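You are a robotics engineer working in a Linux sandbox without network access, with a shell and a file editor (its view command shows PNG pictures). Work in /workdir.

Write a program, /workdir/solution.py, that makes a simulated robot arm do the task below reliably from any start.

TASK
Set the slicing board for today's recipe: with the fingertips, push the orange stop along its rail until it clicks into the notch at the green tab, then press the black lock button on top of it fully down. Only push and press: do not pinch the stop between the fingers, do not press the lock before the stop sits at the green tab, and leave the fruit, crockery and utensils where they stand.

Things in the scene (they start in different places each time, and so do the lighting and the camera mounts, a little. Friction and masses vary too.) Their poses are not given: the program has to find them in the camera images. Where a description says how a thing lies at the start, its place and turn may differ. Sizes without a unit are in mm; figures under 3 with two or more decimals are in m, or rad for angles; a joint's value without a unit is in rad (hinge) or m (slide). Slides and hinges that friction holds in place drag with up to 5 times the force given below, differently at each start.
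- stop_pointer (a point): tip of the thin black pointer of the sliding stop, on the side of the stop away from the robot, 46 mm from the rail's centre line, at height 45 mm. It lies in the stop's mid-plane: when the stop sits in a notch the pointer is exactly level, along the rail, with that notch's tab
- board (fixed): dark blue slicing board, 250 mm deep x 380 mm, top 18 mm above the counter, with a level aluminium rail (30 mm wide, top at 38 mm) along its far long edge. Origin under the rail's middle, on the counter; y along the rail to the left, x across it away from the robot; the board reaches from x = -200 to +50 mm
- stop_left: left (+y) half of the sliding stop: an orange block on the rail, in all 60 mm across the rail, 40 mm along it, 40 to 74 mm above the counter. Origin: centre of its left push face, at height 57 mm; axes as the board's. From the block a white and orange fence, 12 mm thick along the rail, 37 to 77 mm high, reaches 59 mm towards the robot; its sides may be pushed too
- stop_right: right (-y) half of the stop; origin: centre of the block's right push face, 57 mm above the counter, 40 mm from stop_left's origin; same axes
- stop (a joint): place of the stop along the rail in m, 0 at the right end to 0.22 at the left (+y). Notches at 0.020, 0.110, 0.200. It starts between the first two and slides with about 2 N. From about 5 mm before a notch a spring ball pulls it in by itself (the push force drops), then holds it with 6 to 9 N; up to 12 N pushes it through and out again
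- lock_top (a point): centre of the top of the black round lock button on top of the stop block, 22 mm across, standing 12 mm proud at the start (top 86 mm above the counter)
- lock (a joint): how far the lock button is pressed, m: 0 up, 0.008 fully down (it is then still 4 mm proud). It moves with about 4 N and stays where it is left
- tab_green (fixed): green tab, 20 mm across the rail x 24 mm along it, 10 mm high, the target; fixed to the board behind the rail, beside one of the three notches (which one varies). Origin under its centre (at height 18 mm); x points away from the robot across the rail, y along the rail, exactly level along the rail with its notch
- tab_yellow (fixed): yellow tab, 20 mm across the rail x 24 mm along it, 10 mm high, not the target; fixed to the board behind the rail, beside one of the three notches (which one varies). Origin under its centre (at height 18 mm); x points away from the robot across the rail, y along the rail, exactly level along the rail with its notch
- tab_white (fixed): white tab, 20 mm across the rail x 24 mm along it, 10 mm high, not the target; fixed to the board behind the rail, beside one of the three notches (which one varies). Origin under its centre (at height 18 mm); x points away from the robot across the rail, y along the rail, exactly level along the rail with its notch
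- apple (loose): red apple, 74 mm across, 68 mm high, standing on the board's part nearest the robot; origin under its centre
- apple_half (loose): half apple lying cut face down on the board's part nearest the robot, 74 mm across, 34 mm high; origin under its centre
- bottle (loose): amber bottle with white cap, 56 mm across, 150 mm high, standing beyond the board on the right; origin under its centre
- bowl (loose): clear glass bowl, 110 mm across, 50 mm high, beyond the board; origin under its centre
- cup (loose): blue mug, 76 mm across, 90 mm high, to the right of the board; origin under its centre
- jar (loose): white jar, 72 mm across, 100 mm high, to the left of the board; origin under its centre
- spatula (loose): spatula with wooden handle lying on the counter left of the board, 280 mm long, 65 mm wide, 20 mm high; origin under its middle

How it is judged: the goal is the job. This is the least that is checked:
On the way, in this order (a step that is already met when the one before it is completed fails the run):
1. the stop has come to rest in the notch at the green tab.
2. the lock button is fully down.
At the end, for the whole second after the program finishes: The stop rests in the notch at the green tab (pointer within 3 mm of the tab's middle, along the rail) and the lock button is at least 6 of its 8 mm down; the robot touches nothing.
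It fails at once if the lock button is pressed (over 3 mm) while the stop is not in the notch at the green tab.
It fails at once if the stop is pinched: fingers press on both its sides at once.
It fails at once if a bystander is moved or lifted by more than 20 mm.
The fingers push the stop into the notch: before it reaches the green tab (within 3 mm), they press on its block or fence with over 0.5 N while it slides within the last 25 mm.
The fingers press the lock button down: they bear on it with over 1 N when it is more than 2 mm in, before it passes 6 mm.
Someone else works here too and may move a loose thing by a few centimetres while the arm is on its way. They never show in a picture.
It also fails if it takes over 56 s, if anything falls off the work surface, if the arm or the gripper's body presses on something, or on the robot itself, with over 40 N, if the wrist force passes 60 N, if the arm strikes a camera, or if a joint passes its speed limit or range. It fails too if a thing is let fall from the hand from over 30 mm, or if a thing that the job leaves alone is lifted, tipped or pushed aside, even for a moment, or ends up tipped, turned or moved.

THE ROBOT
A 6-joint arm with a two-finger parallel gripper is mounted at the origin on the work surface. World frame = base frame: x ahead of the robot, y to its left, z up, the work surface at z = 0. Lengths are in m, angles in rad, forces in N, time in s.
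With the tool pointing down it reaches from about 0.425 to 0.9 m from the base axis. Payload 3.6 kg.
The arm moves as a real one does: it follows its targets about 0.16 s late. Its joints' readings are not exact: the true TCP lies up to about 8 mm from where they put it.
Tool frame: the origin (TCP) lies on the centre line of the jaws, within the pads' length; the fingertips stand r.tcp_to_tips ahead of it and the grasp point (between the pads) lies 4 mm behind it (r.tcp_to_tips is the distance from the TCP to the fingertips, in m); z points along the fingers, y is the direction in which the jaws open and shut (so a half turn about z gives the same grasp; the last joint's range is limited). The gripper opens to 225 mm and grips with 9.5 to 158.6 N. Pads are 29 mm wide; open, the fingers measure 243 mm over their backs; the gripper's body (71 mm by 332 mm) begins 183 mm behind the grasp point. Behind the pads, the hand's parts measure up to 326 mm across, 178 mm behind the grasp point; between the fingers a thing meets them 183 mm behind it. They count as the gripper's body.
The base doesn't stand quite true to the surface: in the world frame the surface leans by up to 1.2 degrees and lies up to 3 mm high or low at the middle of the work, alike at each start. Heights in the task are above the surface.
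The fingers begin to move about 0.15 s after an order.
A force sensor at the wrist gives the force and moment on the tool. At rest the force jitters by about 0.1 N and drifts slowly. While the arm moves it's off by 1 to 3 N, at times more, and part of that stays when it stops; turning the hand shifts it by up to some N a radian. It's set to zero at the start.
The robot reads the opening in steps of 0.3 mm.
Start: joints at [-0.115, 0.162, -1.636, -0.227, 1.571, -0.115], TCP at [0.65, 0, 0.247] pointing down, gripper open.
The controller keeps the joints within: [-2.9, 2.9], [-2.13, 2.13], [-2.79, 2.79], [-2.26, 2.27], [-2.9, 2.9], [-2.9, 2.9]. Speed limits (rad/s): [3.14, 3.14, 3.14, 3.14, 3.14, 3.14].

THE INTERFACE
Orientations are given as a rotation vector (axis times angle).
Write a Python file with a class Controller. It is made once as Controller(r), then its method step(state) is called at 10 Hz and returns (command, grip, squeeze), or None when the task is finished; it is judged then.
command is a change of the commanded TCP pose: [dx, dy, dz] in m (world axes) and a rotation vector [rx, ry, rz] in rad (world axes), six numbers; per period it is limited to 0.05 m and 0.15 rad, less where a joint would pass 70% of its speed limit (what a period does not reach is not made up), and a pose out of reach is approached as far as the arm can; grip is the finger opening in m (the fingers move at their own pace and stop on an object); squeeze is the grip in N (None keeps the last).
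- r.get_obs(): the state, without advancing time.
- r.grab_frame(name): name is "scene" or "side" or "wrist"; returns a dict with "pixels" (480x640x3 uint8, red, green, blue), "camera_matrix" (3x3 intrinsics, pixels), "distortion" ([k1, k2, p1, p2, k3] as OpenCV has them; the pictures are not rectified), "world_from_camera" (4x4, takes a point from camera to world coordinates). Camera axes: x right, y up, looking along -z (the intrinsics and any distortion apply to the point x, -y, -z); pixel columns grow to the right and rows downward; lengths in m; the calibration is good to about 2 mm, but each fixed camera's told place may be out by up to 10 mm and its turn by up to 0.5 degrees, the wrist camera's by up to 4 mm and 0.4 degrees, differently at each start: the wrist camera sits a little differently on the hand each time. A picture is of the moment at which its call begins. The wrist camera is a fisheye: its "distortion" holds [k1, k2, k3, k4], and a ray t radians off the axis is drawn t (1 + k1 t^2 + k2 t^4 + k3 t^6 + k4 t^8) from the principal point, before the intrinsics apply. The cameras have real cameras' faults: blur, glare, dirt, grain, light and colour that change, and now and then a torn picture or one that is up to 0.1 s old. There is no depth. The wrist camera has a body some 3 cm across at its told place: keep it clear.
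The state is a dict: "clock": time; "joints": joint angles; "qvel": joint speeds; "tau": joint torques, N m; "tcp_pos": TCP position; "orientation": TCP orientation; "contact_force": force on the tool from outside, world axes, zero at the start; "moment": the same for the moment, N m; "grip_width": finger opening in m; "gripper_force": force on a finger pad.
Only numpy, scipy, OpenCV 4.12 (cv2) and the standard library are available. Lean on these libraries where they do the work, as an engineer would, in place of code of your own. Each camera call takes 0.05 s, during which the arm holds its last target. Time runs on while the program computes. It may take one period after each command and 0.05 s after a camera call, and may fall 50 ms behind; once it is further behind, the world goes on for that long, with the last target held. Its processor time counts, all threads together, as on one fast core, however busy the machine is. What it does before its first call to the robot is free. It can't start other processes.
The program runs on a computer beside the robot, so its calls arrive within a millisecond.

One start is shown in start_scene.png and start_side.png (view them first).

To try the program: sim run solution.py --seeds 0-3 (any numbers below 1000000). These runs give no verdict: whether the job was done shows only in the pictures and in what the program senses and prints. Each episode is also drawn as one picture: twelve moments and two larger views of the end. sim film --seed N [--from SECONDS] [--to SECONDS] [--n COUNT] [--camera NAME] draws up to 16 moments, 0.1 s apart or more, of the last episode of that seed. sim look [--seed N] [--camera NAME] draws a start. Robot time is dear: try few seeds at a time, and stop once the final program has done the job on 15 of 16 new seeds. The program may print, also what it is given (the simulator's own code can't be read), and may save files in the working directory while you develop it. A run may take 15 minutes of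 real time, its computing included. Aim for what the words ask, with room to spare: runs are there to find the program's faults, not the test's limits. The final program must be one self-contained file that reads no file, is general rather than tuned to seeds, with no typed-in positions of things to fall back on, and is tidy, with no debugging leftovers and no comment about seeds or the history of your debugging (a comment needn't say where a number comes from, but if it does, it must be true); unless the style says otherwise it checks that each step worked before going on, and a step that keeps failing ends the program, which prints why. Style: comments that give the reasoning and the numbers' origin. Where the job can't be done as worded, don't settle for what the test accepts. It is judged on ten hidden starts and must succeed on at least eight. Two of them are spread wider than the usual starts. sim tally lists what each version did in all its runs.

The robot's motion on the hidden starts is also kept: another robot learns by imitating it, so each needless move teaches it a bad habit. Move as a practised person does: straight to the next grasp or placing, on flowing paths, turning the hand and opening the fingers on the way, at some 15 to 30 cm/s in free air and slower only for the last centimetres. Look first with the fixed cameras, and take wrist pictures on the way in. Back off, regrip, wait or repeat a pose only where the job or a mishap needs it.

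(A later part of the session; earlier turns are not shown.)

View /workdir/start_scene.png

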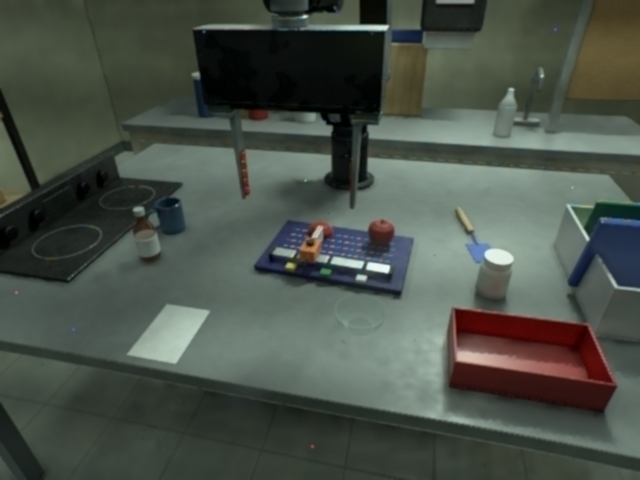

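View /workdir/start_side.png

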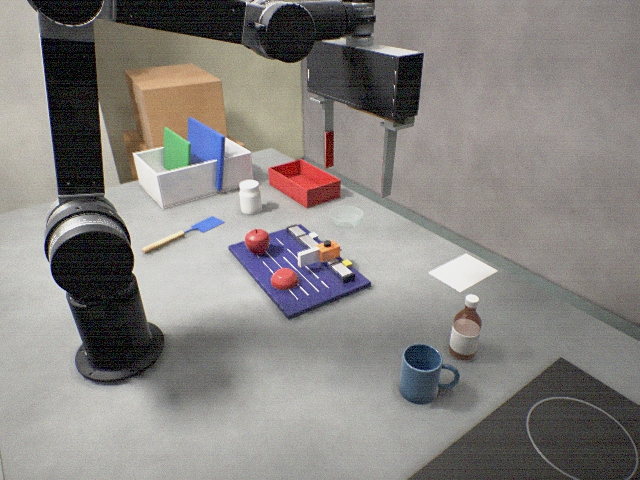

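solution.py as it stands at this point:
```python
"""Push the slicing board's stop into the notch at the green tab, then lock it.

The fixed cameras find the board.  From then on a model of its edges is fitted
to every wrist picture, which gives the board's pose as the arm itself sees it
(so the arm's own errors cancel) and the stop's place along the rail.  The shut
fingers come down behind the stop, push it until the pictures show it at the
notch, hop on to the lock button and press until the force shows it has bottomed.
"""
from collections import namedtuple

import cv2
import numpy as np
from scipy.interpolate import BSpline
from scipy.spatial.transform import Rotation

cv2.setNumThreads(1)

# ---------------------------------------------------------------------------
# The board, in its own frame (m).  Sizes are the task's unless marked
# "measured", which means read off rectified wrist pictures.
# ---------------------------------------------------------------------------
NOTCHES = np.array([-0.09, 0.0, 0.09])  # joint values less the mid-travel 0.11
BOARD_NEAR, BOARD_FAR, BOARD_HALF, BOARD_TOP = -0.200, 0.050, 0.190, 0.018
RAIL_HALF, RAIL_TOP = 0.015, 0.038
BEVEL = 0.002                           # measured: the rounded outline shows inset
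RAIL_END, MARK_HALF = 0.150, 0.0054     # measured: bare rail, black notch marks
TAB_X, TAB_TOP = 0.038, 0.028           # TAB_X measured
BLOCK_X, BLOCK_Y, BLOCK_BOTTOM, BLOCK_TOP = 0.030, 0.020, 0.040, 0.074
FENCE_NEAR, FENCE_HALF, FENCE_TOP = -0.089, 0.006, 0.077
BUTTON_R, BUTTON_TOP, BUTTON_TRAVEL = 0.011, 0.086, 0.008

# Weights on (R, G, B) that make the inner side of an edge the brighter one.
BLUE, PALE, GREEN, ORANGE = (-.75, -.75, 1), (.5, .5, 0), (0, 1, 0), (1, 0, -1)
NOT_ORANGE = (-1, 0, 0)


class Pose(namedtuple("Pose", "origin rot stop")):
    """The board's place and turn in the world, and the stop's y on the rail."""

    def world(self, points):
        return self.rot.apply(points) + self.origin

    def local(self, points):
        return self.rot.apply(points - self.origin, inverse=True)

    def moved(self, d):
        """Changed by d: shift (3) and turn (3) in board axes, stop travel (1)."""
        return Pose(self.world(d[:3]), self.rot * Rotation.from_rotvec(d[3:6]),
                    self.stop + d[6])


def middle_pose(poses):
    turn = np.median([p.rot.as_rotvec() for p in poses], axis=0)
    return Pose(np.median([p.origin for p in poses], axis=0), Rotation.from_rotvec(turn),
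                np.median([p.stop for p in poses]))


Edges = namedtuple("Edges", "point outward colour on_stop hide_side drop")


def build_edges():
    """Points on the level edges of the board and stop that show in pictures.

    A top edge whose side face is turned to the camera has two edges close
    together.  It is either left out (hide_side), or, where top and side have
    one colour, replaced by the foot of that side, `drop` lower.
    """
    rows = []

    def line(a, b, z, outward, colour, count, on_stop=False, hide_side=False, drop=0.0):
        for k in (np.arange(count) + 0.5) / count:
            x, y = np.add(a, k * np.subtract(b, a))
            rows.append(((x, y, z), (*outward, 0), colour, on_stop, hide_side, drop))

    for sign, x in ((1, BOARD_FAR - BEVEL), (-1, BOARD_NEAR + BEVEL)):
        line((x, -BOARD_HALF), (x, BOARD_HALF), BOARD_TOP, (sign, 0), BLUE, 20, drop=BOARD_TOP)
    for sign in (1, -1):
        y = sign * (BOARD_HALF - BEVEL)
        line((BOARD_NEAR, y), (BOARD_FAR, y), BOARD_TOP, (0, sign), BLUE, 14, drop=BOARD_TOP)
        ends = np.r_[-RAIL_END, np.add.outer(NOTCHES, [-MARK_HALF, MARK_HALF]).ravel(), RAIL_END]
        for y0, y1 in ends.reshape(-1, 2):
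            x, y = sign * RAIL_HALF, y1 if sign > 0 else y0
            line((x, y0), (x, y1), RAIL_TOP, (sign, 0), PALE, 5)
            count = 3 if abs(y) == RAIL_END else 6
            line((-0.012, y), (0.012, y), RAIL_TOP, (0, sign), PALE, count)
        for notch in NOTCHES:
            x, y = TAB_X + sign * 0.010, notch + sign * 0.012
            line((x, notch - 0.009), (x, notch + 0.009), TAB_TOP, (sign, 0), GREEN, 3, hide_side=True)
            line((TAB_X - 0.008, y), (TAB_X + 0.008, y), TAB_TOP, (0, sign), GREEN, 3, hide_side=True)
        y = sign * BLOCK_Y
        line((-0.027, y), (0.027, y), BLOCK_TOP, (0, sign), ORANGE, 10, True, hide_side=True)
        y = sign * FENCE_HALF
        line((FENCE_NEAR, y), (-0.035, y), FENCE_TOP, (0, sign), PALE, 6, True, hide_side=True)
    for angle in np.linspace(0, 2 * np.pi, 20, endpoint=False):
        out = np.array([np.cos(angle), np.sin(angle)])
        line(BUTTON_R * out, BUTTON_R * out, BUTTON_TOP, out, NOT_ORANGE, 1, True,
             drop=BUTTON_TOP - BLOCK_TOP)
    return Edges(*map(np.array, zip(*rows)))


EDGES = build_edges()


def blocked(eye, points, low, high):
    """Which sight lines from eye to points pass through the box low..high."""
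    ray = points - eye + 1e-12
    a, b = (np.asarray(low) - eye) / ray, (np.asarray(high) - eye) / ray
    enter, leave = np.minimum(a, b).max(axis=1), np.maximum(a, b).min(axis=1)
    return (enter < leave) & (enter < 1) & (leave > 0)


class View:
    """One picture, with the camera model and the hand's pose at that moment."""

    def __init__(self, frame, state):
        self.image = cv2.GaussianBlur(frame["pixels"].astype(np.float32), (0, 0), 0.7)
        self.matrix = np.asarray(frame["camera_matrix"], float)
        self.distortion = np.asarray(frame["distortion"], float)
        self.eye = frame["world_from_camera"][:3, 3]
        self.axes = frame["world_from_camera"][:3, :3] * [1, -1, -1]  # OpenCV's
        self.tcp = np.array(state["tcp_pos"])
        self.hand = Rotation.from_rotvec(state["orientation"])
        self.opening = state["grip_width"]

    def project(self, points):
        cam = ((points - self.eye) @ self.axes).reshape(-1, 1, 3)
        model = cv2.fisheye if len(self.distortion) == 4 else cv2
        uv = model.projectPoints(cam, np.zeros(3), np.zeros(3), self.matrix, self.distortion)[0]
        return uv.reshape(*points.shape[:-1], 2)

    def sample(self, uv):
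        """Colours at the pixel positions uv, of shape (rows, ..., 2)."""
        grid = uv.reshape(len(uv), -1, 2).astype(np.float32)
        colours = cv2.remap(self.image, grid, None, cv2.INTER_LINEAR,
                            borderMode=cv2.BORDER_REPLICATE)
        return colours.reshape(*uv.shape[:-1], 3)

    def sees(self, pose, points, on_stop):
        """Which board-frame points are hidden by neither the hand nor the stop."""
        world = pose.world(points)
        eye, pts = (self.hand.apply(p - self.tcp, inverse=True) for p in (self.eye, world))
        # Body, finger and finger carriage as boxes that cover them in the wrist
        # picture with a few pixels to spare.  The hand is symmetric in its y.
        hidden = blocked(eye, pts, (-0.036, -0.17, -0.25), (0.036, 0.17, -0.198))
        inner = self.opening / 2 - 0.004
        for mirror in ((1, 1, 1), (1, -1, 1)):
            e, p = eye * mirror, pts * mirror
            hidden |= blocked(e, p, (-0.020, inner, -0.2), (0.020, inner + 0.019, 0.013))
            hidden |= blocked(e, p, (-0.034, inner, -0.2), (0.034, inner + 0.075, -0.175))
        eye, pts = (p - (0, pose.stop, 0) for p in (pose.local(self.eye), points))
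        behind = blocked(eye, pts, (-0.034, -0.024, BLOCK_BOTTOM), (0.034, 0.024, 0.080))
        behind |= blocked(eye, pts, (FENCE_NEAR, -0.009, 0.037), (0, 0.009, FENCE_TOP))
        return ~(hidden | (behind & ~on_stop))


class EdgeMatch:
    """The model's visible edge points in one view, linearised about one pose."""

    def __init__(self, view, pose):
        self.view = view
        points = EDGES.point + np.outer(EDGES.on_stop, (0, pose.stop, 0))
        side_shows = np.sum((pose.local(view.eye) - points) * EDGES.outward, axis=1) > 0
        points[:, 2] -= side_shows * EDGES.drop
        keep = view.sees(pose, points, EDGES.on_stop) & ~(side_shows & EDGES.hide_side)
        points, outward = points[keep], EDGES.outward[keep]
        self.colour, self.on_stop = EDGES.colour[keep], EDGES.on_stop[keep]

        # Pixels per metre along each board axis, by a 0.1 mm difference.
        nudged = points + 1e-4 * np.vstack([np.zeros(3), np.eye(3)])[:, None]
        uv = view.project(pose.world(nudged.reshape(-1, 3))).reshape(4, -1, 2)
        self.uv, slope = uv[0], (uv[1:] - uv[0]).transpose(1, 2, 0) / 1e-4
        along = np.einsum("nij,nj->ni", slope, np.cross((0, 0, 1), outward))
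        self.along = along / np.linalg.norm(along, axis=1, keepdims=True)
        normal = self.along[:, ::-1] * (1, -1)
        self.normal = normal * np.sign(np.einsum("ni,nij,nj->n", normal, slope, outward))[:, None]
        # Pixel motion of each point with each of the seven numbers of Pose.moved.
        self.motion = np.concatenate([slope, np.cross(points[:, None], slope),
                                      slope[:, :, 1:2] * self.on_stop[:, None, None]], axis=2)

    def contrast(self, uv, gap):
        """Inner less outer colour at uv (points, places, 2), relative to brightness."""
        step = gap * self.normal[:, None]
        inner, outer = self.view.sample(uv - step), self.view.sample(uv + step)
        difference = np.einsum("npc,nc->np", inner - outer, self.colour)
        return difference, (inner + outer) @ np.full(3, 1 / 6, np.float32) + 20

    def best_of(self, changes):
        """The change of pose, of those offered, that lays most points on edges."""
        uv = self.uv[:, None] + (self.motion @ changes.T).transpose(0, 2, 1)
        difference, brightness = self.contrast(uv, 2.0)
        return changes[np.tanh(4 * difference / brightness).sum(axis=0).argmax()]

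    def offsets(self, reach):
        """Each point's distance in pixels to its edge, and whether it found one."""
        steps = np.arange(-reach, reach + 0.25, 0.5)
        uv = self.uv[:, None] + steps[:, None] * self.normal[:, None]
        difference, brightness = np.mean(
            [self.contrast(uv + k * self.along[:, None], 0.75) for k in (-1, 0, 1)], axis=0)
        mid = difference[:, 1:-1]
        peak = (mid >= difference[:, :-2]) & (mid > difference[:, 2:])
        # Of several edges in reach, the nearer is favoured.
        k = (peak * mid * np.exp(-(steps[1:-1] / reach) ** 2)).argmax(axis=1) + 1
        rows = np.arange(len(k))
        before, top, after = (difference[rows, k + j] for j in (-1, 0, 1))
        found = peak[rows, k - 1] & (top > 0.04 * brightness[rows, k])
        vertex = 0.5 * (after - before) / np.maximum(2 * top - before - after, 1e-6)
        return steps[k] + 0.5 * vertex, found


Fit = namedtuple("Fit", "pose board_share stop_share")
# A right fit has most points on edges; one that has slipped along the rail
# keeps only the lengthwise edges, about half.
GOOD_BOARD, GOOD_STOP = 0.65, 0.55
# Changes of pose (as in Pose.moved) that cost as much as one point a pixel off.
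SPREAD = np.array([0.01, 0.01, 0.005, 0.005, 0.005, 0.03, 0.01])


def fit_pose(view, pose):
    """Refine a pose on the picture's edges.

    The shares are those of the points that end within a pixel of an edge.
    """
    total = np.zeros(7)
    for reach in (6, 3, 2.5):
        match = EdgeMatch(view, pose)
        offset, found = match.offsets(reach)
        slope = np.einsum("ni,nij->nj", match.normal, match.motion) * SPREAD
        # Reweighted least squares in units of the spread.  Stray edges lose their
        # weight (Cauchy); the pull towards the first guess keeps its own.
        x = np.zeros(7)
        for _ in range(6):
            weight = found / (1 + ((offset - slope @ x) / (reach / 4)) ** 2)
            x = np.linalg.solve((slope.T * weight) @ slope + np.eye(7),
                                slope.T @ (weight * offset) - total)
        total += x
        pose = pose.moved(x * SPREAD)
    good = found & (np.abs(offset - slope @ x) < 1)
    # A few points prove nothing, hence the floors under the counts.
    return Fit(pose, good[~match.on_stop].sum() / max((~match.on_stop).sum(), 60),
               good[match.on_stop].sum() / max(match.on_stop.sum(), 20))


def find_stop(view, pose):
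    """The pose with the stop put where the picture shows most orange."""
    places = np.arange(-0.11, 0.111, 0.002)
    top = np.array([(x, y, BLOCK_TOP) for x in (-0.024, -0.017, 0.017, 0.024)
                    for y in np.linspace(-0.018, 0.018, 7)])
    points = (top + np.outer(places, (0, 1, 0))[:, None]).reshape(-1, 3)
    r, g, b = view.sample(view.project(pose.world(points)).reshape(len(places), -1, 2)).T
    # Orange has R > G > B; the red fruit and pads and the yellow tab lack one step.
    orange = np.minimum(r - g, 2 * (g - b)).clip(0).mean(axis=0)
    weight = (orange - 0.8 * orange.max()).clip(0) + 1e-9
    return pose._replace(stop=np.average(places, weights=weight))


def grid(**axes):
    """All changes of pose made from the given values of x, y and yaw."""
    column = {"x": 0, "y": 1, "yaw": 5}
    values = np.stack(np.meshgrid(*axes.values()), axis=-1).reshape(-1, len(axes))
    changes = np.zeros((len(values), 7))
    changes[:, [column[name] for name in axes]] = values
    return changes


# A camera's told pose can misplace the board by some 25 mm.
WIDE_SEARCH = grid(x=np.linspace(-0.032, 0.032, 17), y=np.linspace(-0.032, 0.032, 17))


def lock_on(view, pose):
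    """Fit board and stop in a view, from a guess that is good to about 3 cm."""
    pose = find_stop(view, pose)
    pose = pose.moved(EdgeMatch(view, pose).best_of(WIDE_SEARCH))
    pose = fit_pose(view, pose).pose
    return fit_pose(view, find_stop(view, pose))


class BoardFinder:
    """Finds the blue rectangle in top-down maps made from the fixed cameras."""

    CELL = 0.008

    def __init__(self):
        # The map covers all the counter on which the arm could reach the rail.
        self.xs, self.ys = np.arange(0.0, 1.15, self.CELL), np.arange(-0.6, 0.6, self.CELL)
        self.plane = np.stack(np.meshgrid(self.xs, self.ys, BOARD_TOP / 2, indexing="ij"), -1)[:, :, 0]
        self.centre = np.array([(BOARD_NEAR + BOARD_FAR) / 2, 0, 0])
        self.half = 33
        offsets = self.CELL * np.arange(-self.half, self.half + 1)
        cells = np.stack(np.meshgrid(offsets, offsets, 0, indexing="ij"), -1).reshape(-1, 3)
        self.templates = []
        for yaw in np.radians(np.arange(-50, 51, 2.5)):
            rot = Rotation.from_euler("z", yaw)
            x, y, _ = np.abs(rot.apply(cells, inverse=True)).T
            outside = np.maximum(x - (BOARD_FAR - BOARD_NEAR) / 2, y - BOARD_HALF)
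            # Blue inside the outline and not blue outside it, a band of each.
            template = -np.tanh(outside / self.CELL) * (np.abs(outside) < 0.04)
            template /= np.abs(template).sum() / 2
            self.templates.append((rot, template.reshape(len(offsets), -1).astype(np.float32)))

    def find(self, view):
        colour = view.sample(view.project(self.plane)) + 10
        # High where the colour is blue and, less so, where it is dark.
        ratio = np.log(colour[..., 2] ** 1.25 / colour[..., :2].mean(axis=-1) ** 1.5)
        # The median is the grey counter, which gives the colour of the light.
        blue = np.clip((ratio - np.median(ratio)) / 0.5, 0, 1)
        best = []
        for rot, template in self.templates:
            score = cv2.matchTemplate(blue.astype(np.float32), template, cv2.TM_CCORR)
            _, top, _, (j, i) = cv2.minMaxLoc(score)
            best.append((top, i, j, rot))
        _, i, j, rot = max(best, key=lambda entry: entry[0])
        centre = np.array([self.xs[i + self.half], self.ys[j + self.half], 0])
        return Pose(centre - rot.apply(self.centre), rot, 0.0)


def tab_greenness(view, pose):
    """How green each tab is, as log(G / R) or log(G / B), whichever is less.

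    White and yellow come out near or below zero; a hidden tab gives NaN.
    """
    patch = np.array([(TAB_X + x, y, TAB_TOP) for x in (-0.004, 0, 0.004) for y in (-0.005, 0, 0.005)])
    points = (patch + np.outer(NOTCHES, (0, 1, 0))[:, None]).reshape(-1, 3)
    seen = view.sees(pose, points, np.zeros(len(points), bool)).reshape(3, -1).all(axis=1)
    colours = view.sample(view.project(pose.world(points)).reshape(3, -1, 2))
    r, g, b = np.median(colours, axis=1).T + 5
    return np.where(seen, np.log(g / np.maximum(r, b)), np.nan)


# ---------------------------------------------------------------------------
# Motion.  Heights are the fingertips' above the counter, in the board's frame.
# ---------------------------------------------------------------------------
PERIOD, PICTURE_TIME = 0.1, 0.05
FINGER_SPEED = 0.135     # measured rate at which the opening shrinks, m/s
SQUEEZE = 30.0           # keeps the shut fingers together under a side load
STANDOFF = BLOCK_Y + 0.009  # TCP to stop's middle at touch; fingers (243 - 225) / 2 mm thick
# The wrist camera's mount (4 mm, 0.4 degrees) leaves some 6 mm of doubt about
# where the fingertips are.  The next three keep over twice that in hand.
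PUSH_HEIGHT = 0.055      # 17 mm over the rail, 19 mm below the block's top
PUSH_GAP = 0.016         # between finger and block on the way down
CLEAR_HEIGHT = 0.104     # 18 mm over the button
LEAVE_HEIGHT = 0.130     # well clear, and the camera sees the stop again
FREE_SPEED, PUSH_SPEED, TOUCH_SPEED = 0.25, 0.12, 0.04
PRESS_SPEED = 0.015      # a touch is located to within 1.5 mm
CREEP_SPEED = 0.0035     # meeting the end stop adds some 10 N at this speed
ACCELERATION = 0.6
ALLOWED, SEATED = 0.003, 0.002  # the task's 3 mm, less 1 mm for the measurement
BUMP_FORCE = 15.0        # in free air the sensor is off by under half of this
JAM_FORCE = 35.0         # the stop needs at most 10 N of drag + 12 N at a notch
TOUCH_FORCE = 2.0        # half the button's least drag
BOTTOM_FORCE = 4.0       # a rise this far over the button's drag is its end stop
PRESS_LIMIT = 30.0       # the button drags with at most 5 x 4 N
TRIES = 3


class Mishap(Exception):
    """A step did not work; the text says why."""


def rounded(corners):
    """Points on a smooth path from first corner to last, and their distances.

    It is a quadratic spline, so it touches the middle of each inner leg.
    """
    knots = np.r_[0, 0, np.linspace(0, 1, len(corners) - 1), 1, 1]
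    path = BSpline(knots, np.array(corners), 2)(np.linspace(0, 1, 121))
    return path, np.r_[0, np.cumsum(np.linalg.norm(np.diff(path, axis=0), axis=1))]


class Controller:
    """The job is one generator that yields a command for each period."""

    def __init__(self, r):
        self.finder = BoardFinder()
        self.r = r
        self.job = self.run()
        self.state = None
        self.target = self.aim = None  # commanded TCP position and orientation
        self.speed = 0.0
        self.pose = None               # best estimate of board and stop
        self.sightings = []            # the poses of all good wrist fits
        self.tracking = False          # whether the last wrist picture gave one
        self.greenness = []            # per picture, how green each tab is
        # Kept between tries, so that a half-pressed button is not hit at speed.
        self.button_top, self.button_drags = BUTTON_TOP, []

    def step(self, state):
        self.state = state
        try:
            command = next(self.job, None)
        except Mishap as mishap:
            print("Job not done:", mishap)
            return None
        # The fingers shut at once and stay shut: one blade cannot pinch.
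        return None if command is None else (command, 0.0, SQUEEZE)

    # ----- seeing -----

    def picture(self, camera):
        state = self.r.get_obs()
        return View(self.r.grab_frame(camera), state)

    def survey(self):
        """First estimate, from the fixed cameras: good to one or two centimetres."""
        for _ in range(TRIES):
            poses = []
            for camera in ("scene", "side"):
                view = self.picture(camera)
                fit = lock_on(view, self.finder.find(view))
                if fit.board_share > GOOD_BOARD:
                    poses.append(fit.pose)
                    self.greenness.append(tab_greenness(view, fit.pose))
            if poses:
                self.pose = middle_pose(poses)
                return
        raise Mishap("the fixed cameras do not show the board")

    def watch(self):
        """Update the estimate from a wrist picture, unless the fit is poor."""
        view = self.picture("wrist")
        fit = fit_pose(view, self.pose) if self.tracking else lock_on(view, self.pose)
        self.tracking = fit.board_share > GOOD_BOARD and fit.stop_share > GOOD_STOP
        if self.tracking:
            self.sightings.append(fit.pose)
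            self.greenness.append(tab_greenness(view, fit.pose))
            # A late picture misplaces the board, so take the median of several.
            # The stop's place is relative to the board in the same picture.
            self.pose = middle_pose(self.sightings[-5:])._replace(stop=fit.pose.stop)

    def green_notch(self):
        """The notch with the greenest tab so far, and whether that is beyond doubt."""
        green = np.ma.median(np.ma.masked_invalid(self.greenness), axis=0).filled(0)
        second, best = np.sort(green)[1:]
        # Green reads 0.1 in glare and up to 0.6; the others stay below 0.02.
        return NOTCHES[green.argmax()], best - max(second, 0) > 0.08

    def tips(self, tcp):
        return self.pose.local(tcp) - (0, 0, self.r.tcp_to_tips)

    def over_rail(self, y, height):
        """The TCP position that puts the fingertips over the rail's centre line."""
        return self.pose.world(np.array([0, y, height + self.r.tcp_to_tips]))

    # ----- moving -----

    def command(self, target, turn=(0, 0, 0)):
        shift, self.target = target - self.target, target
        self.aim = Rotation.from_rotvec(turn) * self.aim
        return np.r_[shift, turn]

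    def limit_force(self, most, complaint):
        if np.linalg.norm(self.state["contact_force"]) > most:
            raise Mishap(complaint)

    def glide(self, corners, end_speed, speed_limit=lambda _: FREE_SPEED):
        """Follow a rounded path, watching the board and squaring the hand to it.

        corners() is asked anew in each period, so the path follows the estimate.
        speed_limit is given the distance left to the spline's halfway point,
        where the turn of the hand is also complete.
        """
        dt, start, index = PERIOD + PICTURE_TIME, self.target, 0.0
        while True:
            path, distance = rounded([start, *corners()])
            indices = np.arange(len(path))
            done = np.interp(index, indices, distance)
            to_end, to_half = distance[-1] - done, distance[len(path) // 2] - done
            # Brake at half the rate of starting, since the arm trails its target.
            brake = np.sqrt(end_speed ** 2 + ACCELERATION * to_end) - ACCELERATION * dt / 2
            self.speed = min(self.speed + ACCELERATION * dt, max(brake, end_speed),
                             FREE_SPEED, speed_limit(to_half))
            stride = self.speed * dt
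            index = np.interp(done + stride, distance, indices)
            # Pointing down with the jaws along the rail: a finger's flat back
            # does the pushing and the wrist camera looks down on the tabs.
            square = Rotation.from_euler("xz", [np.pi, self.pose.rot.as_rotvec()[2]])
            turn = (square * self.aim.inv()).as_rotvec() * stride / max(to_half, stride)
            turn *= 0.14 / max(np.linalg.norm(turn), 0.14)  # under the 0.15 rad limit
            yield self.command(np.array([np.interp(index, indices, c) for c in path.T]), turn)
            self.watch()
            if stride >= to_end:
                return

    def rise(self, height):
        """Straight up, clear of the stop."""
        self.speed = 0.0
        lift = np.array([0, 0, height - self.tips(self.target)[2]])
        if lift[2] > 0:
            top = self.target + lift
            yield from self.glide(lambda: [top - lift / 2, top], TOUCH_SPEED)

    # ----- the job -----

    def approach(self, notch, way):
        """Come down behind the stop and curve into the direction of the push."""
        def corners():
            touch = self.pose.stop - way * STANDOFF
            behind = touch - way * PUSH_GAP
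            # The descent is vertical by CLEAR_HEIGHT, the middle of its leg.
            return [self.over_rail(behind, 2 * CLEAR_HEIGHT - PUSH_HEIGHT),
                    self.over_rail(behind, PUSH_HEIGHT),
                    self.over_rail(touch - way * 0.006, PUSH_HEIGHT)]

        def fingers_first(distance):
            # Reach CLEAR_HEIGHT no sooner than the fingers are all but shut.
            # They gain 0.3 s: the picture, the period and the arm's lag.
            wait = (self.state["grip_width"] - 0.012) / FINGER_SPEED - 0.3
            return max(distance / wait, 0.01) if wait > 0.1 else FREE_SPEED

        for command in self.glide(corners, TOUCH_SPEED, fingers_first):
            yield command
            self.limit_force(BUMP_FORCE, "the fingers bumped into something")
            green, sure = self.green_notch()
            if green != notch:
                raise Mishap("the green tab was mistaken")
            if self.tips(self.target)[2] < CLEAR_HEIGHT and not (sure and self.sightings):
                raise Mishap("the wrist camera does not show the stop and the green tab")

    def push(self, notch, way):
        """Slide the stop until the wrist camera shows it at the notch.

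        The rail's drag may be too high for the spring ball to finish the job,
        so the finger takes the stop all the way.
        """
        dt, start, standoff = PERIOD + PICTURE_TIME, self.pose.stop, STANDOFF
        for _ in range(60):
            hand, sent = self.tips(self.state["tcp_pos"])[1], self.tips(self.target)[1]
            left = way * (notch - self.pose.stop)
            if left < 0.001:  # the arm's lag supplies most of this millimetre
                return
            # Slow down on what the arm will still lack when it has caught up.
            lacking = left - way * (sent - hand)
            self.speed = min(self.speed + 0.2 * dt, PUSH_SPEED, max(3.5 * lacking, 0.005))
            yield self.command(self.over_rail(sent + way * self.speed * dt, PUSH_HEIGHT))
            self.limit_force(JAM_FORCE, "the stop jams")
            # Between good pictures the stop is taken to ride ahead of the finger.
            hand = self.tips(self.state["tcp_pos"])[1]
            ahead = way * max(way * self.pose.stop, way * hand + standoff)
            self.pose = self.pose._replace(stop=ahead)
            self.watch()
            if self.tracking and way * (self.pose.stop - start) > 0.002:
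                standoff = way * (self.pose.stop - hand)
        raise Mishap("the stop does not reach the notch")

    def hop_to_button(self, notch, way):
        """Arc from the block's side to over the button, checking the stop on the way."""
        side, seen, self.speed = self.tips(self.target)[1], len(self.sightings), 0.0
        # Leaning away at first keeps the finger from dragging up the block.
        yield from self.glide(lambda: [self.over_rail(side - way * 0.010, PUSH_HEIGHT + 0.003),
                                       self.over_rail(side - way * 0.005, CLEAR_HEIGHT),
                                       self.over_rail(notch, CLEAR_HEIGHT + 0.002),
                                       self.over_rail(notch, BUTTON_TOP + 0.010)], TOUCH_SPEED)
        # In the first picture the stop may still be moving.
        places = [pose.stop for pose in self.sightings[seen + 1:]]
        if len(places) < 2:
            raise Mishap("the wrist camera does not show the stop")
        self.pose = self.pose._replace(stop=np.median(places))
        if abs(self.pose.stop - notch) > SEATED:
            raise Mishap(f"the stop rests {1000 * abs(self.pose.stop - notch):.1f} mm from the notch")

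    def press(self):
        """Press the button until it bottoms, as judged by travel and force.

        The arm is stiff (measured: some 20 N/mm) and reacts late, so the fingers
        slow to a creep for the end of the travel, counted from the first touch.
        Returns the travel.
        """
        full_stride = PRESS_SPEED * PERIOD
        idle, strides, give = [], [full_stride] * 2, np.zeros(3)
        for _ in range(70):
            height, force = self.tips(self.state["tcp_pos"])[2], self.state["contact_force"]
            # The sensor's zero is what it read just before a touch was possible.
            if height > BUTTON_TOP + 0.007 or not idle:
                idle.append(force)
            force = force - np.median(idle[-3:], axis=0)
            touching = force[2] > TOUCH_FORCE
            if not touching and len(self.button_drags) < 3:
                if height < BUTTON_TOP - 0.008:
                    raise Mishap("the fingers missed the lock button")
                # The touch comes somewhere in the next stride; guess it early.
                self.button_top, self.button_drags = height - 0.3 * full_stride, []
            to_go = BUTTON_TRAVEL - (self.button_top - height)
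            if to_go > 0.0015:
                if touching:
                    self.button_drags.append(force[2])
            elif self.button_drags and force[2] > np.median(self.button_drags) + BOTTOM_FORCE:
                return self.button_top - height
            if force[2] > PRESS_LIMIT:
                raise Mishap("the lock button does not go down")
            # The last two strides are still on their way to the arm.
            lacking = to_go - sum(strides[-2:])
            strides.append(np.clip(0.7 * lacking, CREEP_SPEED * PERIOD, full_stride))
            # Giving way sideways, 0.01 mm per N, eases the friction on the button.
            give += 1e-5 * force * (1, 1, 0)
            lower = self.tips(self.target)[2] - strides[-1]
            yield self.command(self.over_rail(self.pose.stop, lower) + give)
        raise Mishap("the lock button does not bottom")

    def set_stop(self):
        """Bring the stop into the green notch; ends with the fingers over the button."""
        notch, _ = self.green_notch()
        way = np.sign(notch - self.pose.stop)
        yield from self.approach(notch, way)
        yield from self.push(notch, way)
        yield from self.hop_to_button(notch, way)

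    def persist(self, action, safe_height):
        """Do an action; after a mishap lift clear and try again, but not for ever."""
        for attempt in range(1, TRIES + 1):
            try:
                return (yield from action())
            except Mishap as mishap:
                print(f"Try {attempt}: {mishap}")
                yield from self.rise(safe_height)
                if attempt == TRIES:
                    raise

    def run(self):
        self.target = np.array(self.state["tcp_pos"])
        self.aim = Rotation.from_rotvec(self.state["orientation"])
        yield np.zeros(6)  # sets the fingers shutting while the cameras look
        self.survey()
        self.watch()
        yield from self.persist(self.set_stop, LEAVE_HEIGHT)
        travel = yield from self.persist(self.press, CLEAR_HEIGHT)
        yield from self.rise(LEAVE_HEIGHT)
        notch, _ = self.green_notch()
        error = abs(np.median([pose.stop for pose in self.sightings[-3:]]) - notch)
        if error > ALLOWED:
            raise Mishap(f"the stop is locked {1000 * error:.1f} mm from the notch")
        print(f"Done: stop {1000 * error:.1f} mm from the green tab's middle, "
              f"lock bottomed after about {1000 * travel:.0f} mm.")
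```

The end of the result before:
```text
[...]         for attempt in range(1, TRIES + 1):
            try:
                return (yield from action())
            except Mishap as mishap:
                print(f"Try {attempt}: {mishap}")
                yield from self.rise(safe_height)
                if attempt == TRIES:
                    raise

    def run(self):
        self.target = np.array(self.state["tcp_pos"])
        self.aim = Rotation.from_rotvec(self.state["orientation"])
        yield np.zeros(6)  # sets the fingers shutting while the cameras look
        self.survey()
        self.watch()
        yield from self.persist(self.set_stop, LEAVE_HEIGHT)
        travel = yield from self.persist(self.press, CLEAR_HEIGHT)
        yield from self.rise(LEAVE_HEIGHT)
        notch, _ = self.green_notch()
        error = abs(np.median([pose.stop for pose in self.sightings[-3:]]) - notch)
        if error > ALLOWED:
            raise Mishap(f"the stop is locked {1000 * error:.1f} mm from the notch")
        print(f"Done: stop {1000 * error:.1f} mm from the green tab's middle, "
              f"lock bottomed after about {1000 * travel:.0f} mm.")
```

```bash
cd /workdir; python3 - <<'E'
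s=open('solution.py').read()
def rep(a,b):
    global s
    assert s.count(a)==1,a
    s=s.replace(a,b)
a=s.index("def grid(**axes)"); b=s.index("def lock_on")
s=s[:a]+'''# Level shifts to try: a camera's told pose can misplace the board by some 25 mm.
WIDE_SEARCH = np.array([(x, y, 0, 0, 0, 0, 0) for y in np.linspace(-0.032, 0.032, 17)
                        for x in np.linspace(-0.032, 0.032, 17)])


'''+s[b:]
rep("BLOCK_X, BLOCK_Y, BLOCK_BOTTOM, BLOCK_TOP = 0.030, 0.020,","BLOCK_HALF, BLOCK_BOTTOM, BLOCK_TOP = 0.020,")
s=s.replace("BLOCK_Y","BLOCK_HALF")
rep("which means read off rectified wrist pictures.","which means taken from wrist pictures.")
rep("(points, places, 2), relative to brightness.","(points, places, 2), and the brightness there.")
rep("""            line((x, notch - 0.009), (x, notch + 0.009), TAB_TOP, (sign, 0), GREEN, 3, hide_side=True)
            line((TAB_X - 0.008, y), (TAB_X + 0.008, y), TAB_TOP, (0, sign), GREEN, 3, hide_side=True)
""","""            for a, b, outward in (((x, notch - 0.009), (x, notch + 0.009), (sign, 0)),
                                  ((TAB_X - 0.008, y), (TAB_X + 0.008, y), (0, sign))):
                line(a, b, TAB_TOP, outward, GREEN, 3, hide_side=True)
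""")
rep("""        self.plane = np.stack(np.meshgrid(self.xs, self.ys, BOARD_TOP / 2, indexing="ij"), -1)[:, :, 0]
""","""        mesh = np.meshgrid(self.xs, self.ys, BOARD_TOP / 2, indexing="ij")
        self.plane = np.concatenate(mesh, axis=-1)
""")
rep("self.half = 33\n","self.half = 33  # cells: half the board's diagonal and a band around it\n")
rep("for x in (-0.004, 0, 0.004) for y in (-0.005, 0, 0.005)])","for x in (-0.004, 0, 0.004)\n                      for y in (-0.005, 0, 0.005)])")
rep("""        if abs(self.pose.stop - notch) > SEATED:
            raise Mishap(f"the stop rests {1000 * abs(self.pose.stop - notch):.1f} mm from the notch")""","""        error = abs(self.pose.stop - notch)
        if error > SEATED:
            raise Mishap(f"the stop rests {1000 * error:.1f} mm from the notch")""")
rep("        eye, pts = (p - (0, pose.stop, 0)","        # Block and fence, grown by 3 to 4 mm for the doubt about the stop's place.\n        eye, pts = (p - (0, pose.stop, 0)")
open('solution.py','w').write(s)
E
awk 'length>100' solution.py; sim run solution.py --seeds 100-107
```

```text
seed 100: ran (8.4 s)
  peaks (forces smoothed over 0.04 s; joint_speed as a share of its limit): {'wrist_N': 16.34, 'joint_speed': 0.17}
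  printed:
    Done: stop 0.2 mm from the green tab's middle, lock bottomed after about 9 mm.
seed 101: ran (9.2 s)
  peaks (forces smoothed over 0.04 s; joint_speed as a share of its limit): {'wrist_N': 22.51, 'joint_speed': 0.17}
  printed:
    Done: stop 0.2 mm from the green tab's middle, lock bottomed after about 9 mm.
seed 102: ran (7.9 s)
  peaks (forces smoothed over 0.04 s; joint_speed as a share of its limit): {'wrist_N': 24.68, 'joint_speed': 0.19}
  printed:
    Done: stop 0.0 mm from the green tab's middle, lock bottomed after about 8 mm.
seed 103: ran (8.3 s)
  peaks (forces smoothed over 0.04 s; joint_speed as a share of its limit): {'wrist_N': 25.11, 'joint_speed': 0.23}
  printed:
    Done: stop 0.0 mm from the green tab's middle, lock bottomed after about 8 mm.
seed 104: ran (8.35 s)
  peaks (forces smoothed over 0.04 s; joint_speed as a share of its limit): {'wrist_N': 28.76, 'joint_speed': 0.19}
  printed:
    Done: stop 0.0 mm from the green tab's middle, lock bottomed after about 8 mm.
seed 105: ran (9.15 s)
  peaks (forces smoothed over 0.04 s; joint_speed as a share of its limit): {'wrist_N': 22.73, 'joint_speed': 0.16}
  printed:
    Done: stop 0.1 mm from the green tab's middle, lock bottomed after about 8 mm.
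seed 106: ran (8.3 s)
  peaks (forces smoothed over 0.04 s; joint_speed as a share of its limit): {'wrist_N': 23.9, 'joint_speed': 0.19}
  printed:
    Done: stop 0.1 mm from the green tab's middle, lock bottomed after about 9 mm.
seed 107: ran (8.15 s)
  peaks (forces smoothed over 0.04 s; joint_speed as a share of its limit): {'wrist_N': 28.36, 'joint_speed': 0.21}
  printed:
    Done: stop 0.0 mm from the green tab's middle, lock bottomed after about 8 mm.
seed 100 drawn, picture: /workdir/pics/film_29_100.png
seed 101 drawn, picture: /workdir/pics/film_29_101.png
seed 102 drawn, picture: /workdir/pics/film_29_102.png
seed 103 drawn, picture: /workdir/pics/film_29_103.png
seed 104 drawn, picture: /workdir/pics/film_29_104.png
seed 105 drawn, picture: /workdir/pics/film_29_105.png
seed 106 drawn, picture: /workdir/pics/film_29_106.png
seed 107 drawn, picture: /workdir/pics/film_29_107.png
8 run
```

```bash
cd /workdir; sim run solution.py --seeds 108-115 | grep -v drawn; sim tally; python3 - <<'E'
import cv2,glob,numpy as np
ims=[]
for s in range(100,116):
    im=cv2.imread(glob.glob(f'pics/film_*_{s}.png')[0])
    c=cv2.resize(im[675+170:675+370,600+160:600+420],None,fx=1.6,fy=1.6,interpolation=cv2.INTER_CUBIC)
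    w=cv2.resize(im[675+195:675+255,270:350],(160,120),interpolation=cv2.INTER_CUBIC); c[-120:,:160]=w
    cv2.putText(c,str(s),(5,25),0,.8,(0,255,255),2); ims.append(c)
cv2.imwrite('dev/a.png',np.vstack([np.hstack(ims[i:i+4]) for i in range(0,16,4)]))
E
```

View /workdir/dev/a.png

View /workdir/pics/film_29_101.png

```text
seed 108: ran (8.2 s)
  peaks (forces smoothed over 0.04 s; joint_speed as a share of its limit): {'wrist_N': 29.71, 'joint_speed': 0.21}
  printed:
    Done: stop 0.0 mm from the green tab's middle, lock bottomed after about 8 mm.
seed 109: ran (8.25 s)
  peaks (forces smoothed over 0.04 s; joint_speed as a share of its limit): {'wrist_N': 19.87, 'joint_speed': 0.16}
  printed:
    Done: stop 0.0 mm from the green tab's middle, lock bottomed after about 8 mm.
seed 110: ran (8.5 s)
  peaks (forces smoothed over 0.04 s; joint_speed as a share of its limit): {'wrist_N': 26.12, 'joint_speed': 0.16}
  printed:
    Done: stop 0.0 mm from the green tab's middle, lock bottomed after about 9 mm.
seed 111: ran (9.2 s)
  peaks (forces smoothed over 0.04 s; joint_speed as a share of its limit): {'wrist_N': 19.01, 'joint_speed': 0.16}
  printed:
    Done: stop 0.2 mm from the green tab's middle, lock bottomed after about 9 mm.
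seed 112: ran (8.55 s)
  peaks (forces smoothed over 0.04 s; joint_speed as a share of its limit): {'wrist_N': 26.61, 'joint_speed': 0.21}
  printed:
    Done: stop 0.1 mm from the green tab's middle, lock bottomed after about 9 mm.
seed 113: ran (9.1 s)
  peaks (forces smoothed over 0.04 s; joint_speed as a share of its limit): {'wrist_N': 34.09, 'joint_speed': 0.23}
  printed:
    Done: stop 0.2 mm from the green tab's middle, lock bottomed after about 9 mm.
seed 114: ran (8.2 s)
  peaks (forces smoothed over 0.04 s; joint_speed as a share of its limit): {'wrist_N': 25.17, 'joint_speed': 0.19}
  printed:
    Done: stop 0.2 mm from the green tab's middle, lock bottomed after about 9 mm.
seed 115: ran (8.7 s)
  peaks (forces smoothed over 0.04 s; joint_speed as a share of its limit): {'wrist_N': 30.92, 'joint_speed': 0.22}
  printed:
    Done: stop 0.1 mm from the green tab's middle, lock bottomed after about 8 mm.
8 run
version 1, dev/cap.py: 1 runs, on seeds 0; peak wrist force 0 N, highest fall 0 mm, largest shift of a thing to be left alone 0 mm
version 2, dev/cap1.py: 11 runs, on seeds 1-11; peak wrist force 0 N, highest fall 0 mm, largest shift of a thing to be left alone 0 mm
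version 3, dev/t.py: 1 runs, on seeds 1; peak wrist force 48 N, highest fall 0 mm, largest shift of a thing to be left alone 0 mm
version 4, dev/t.py: 3 runs, on seeds 2-4; peak wrist force 22 N, highest fall 0 mm, largest shift of a thing to be left alone 0 mm
version 5, dev/t.py: 4 runs, on seeds 5-8; peak wrist force 29 N, highest fall 0 mm, largest shift of a thing to be left alone 0 mm
version 6, dev/t.py: 1 runs, on seeds 9; peak wrist force 28 N, highest fall 0 mm, largest shift of a thing to be left alone 0 mm
version 7, solution.py as it stands: 16 runs, on seeds 100-115; peak wrist force 34 N, highest fall 0 mm, largest shift of a thing to be left alone 0 mm
```

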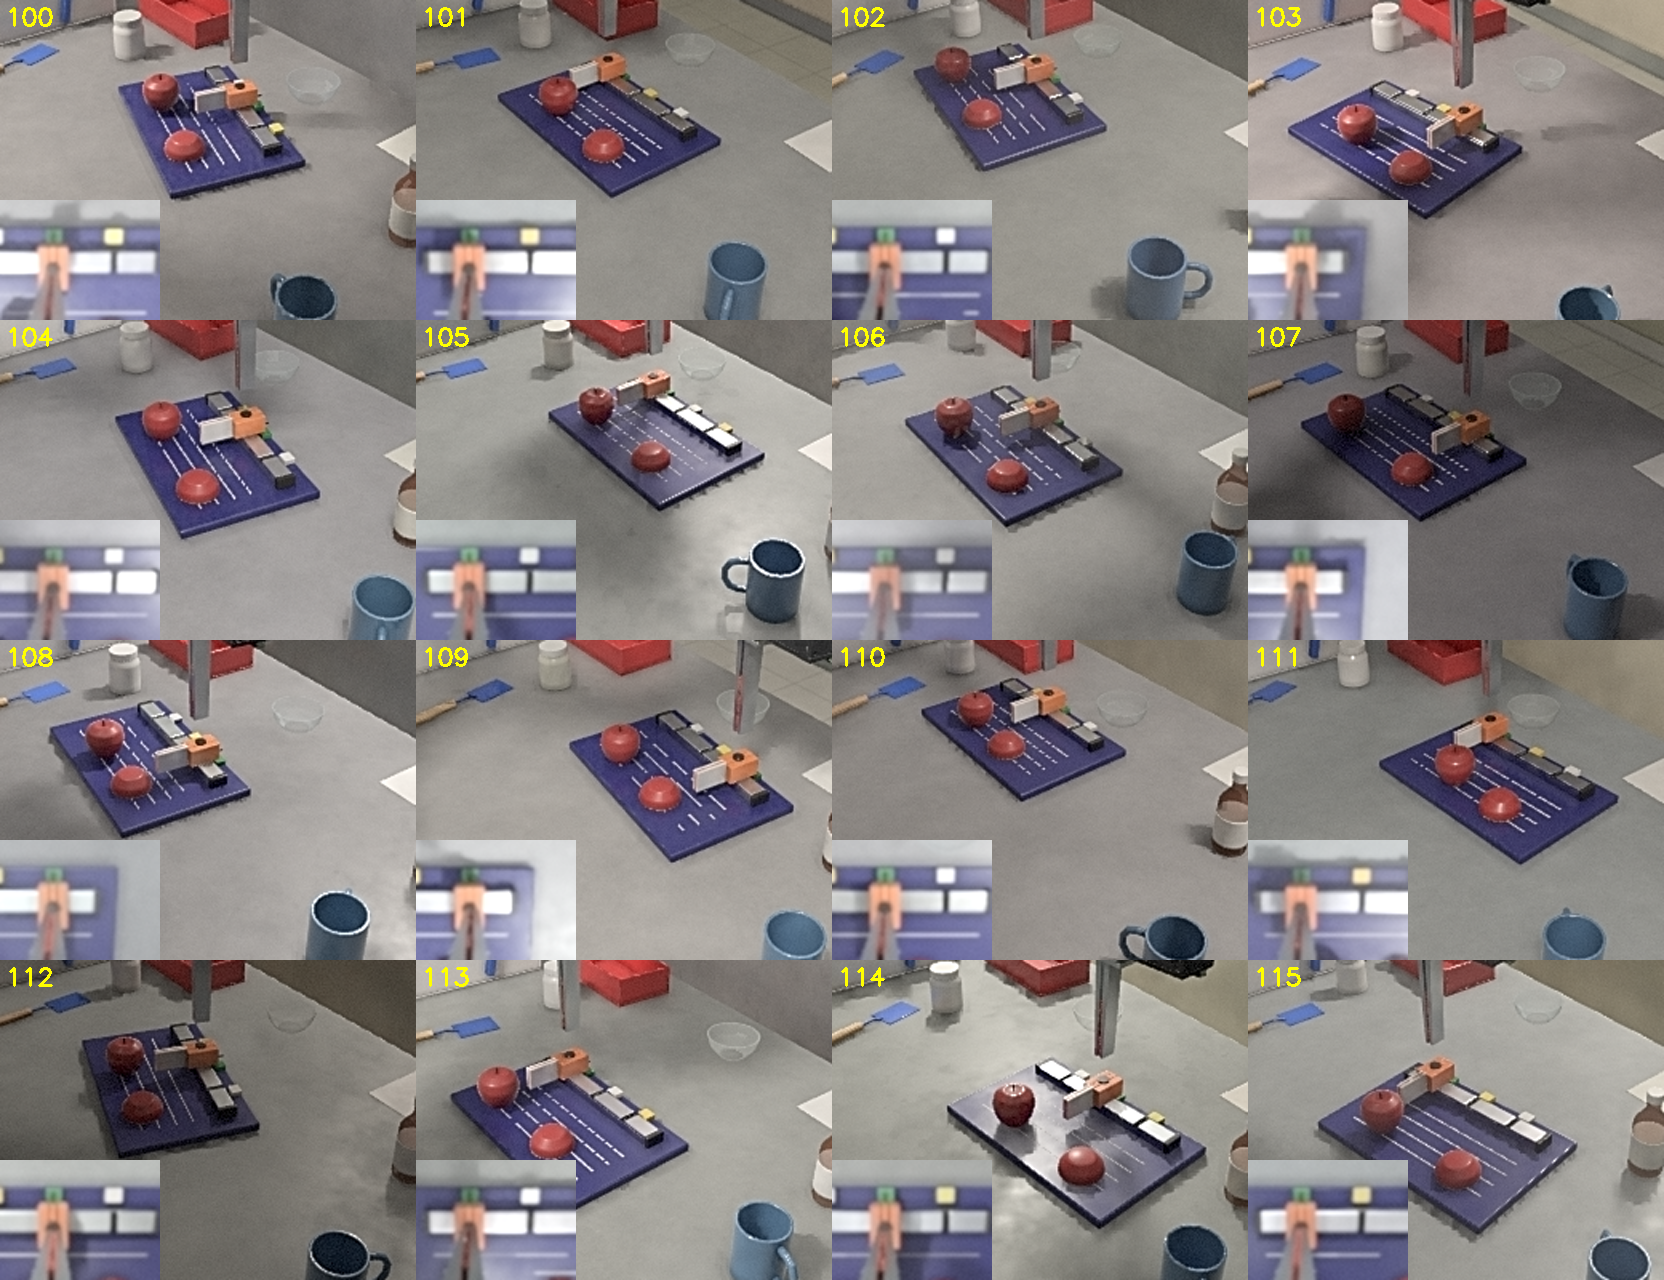

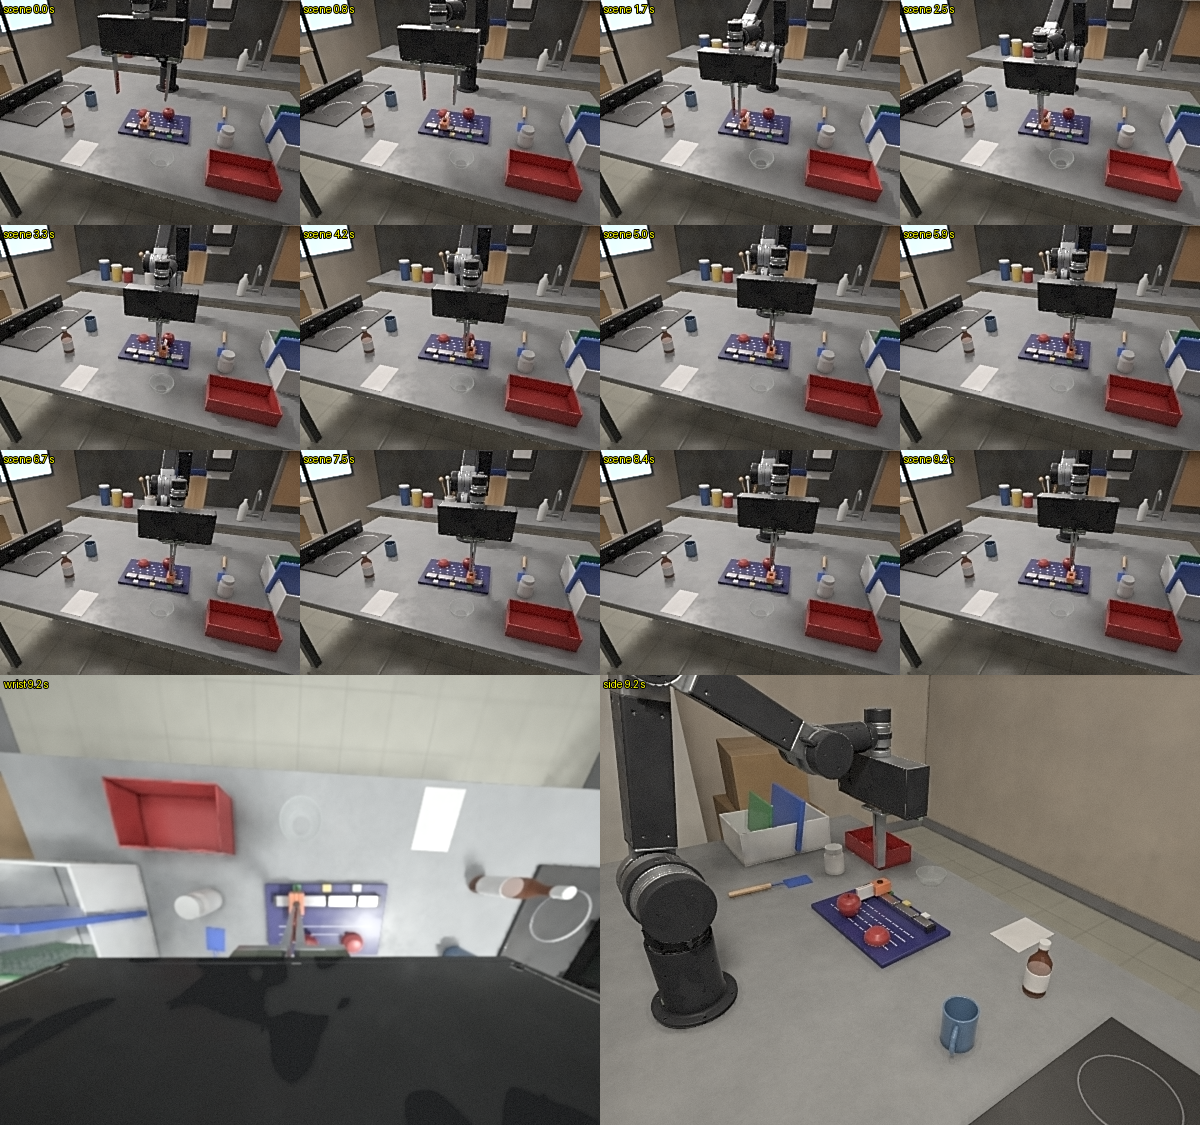

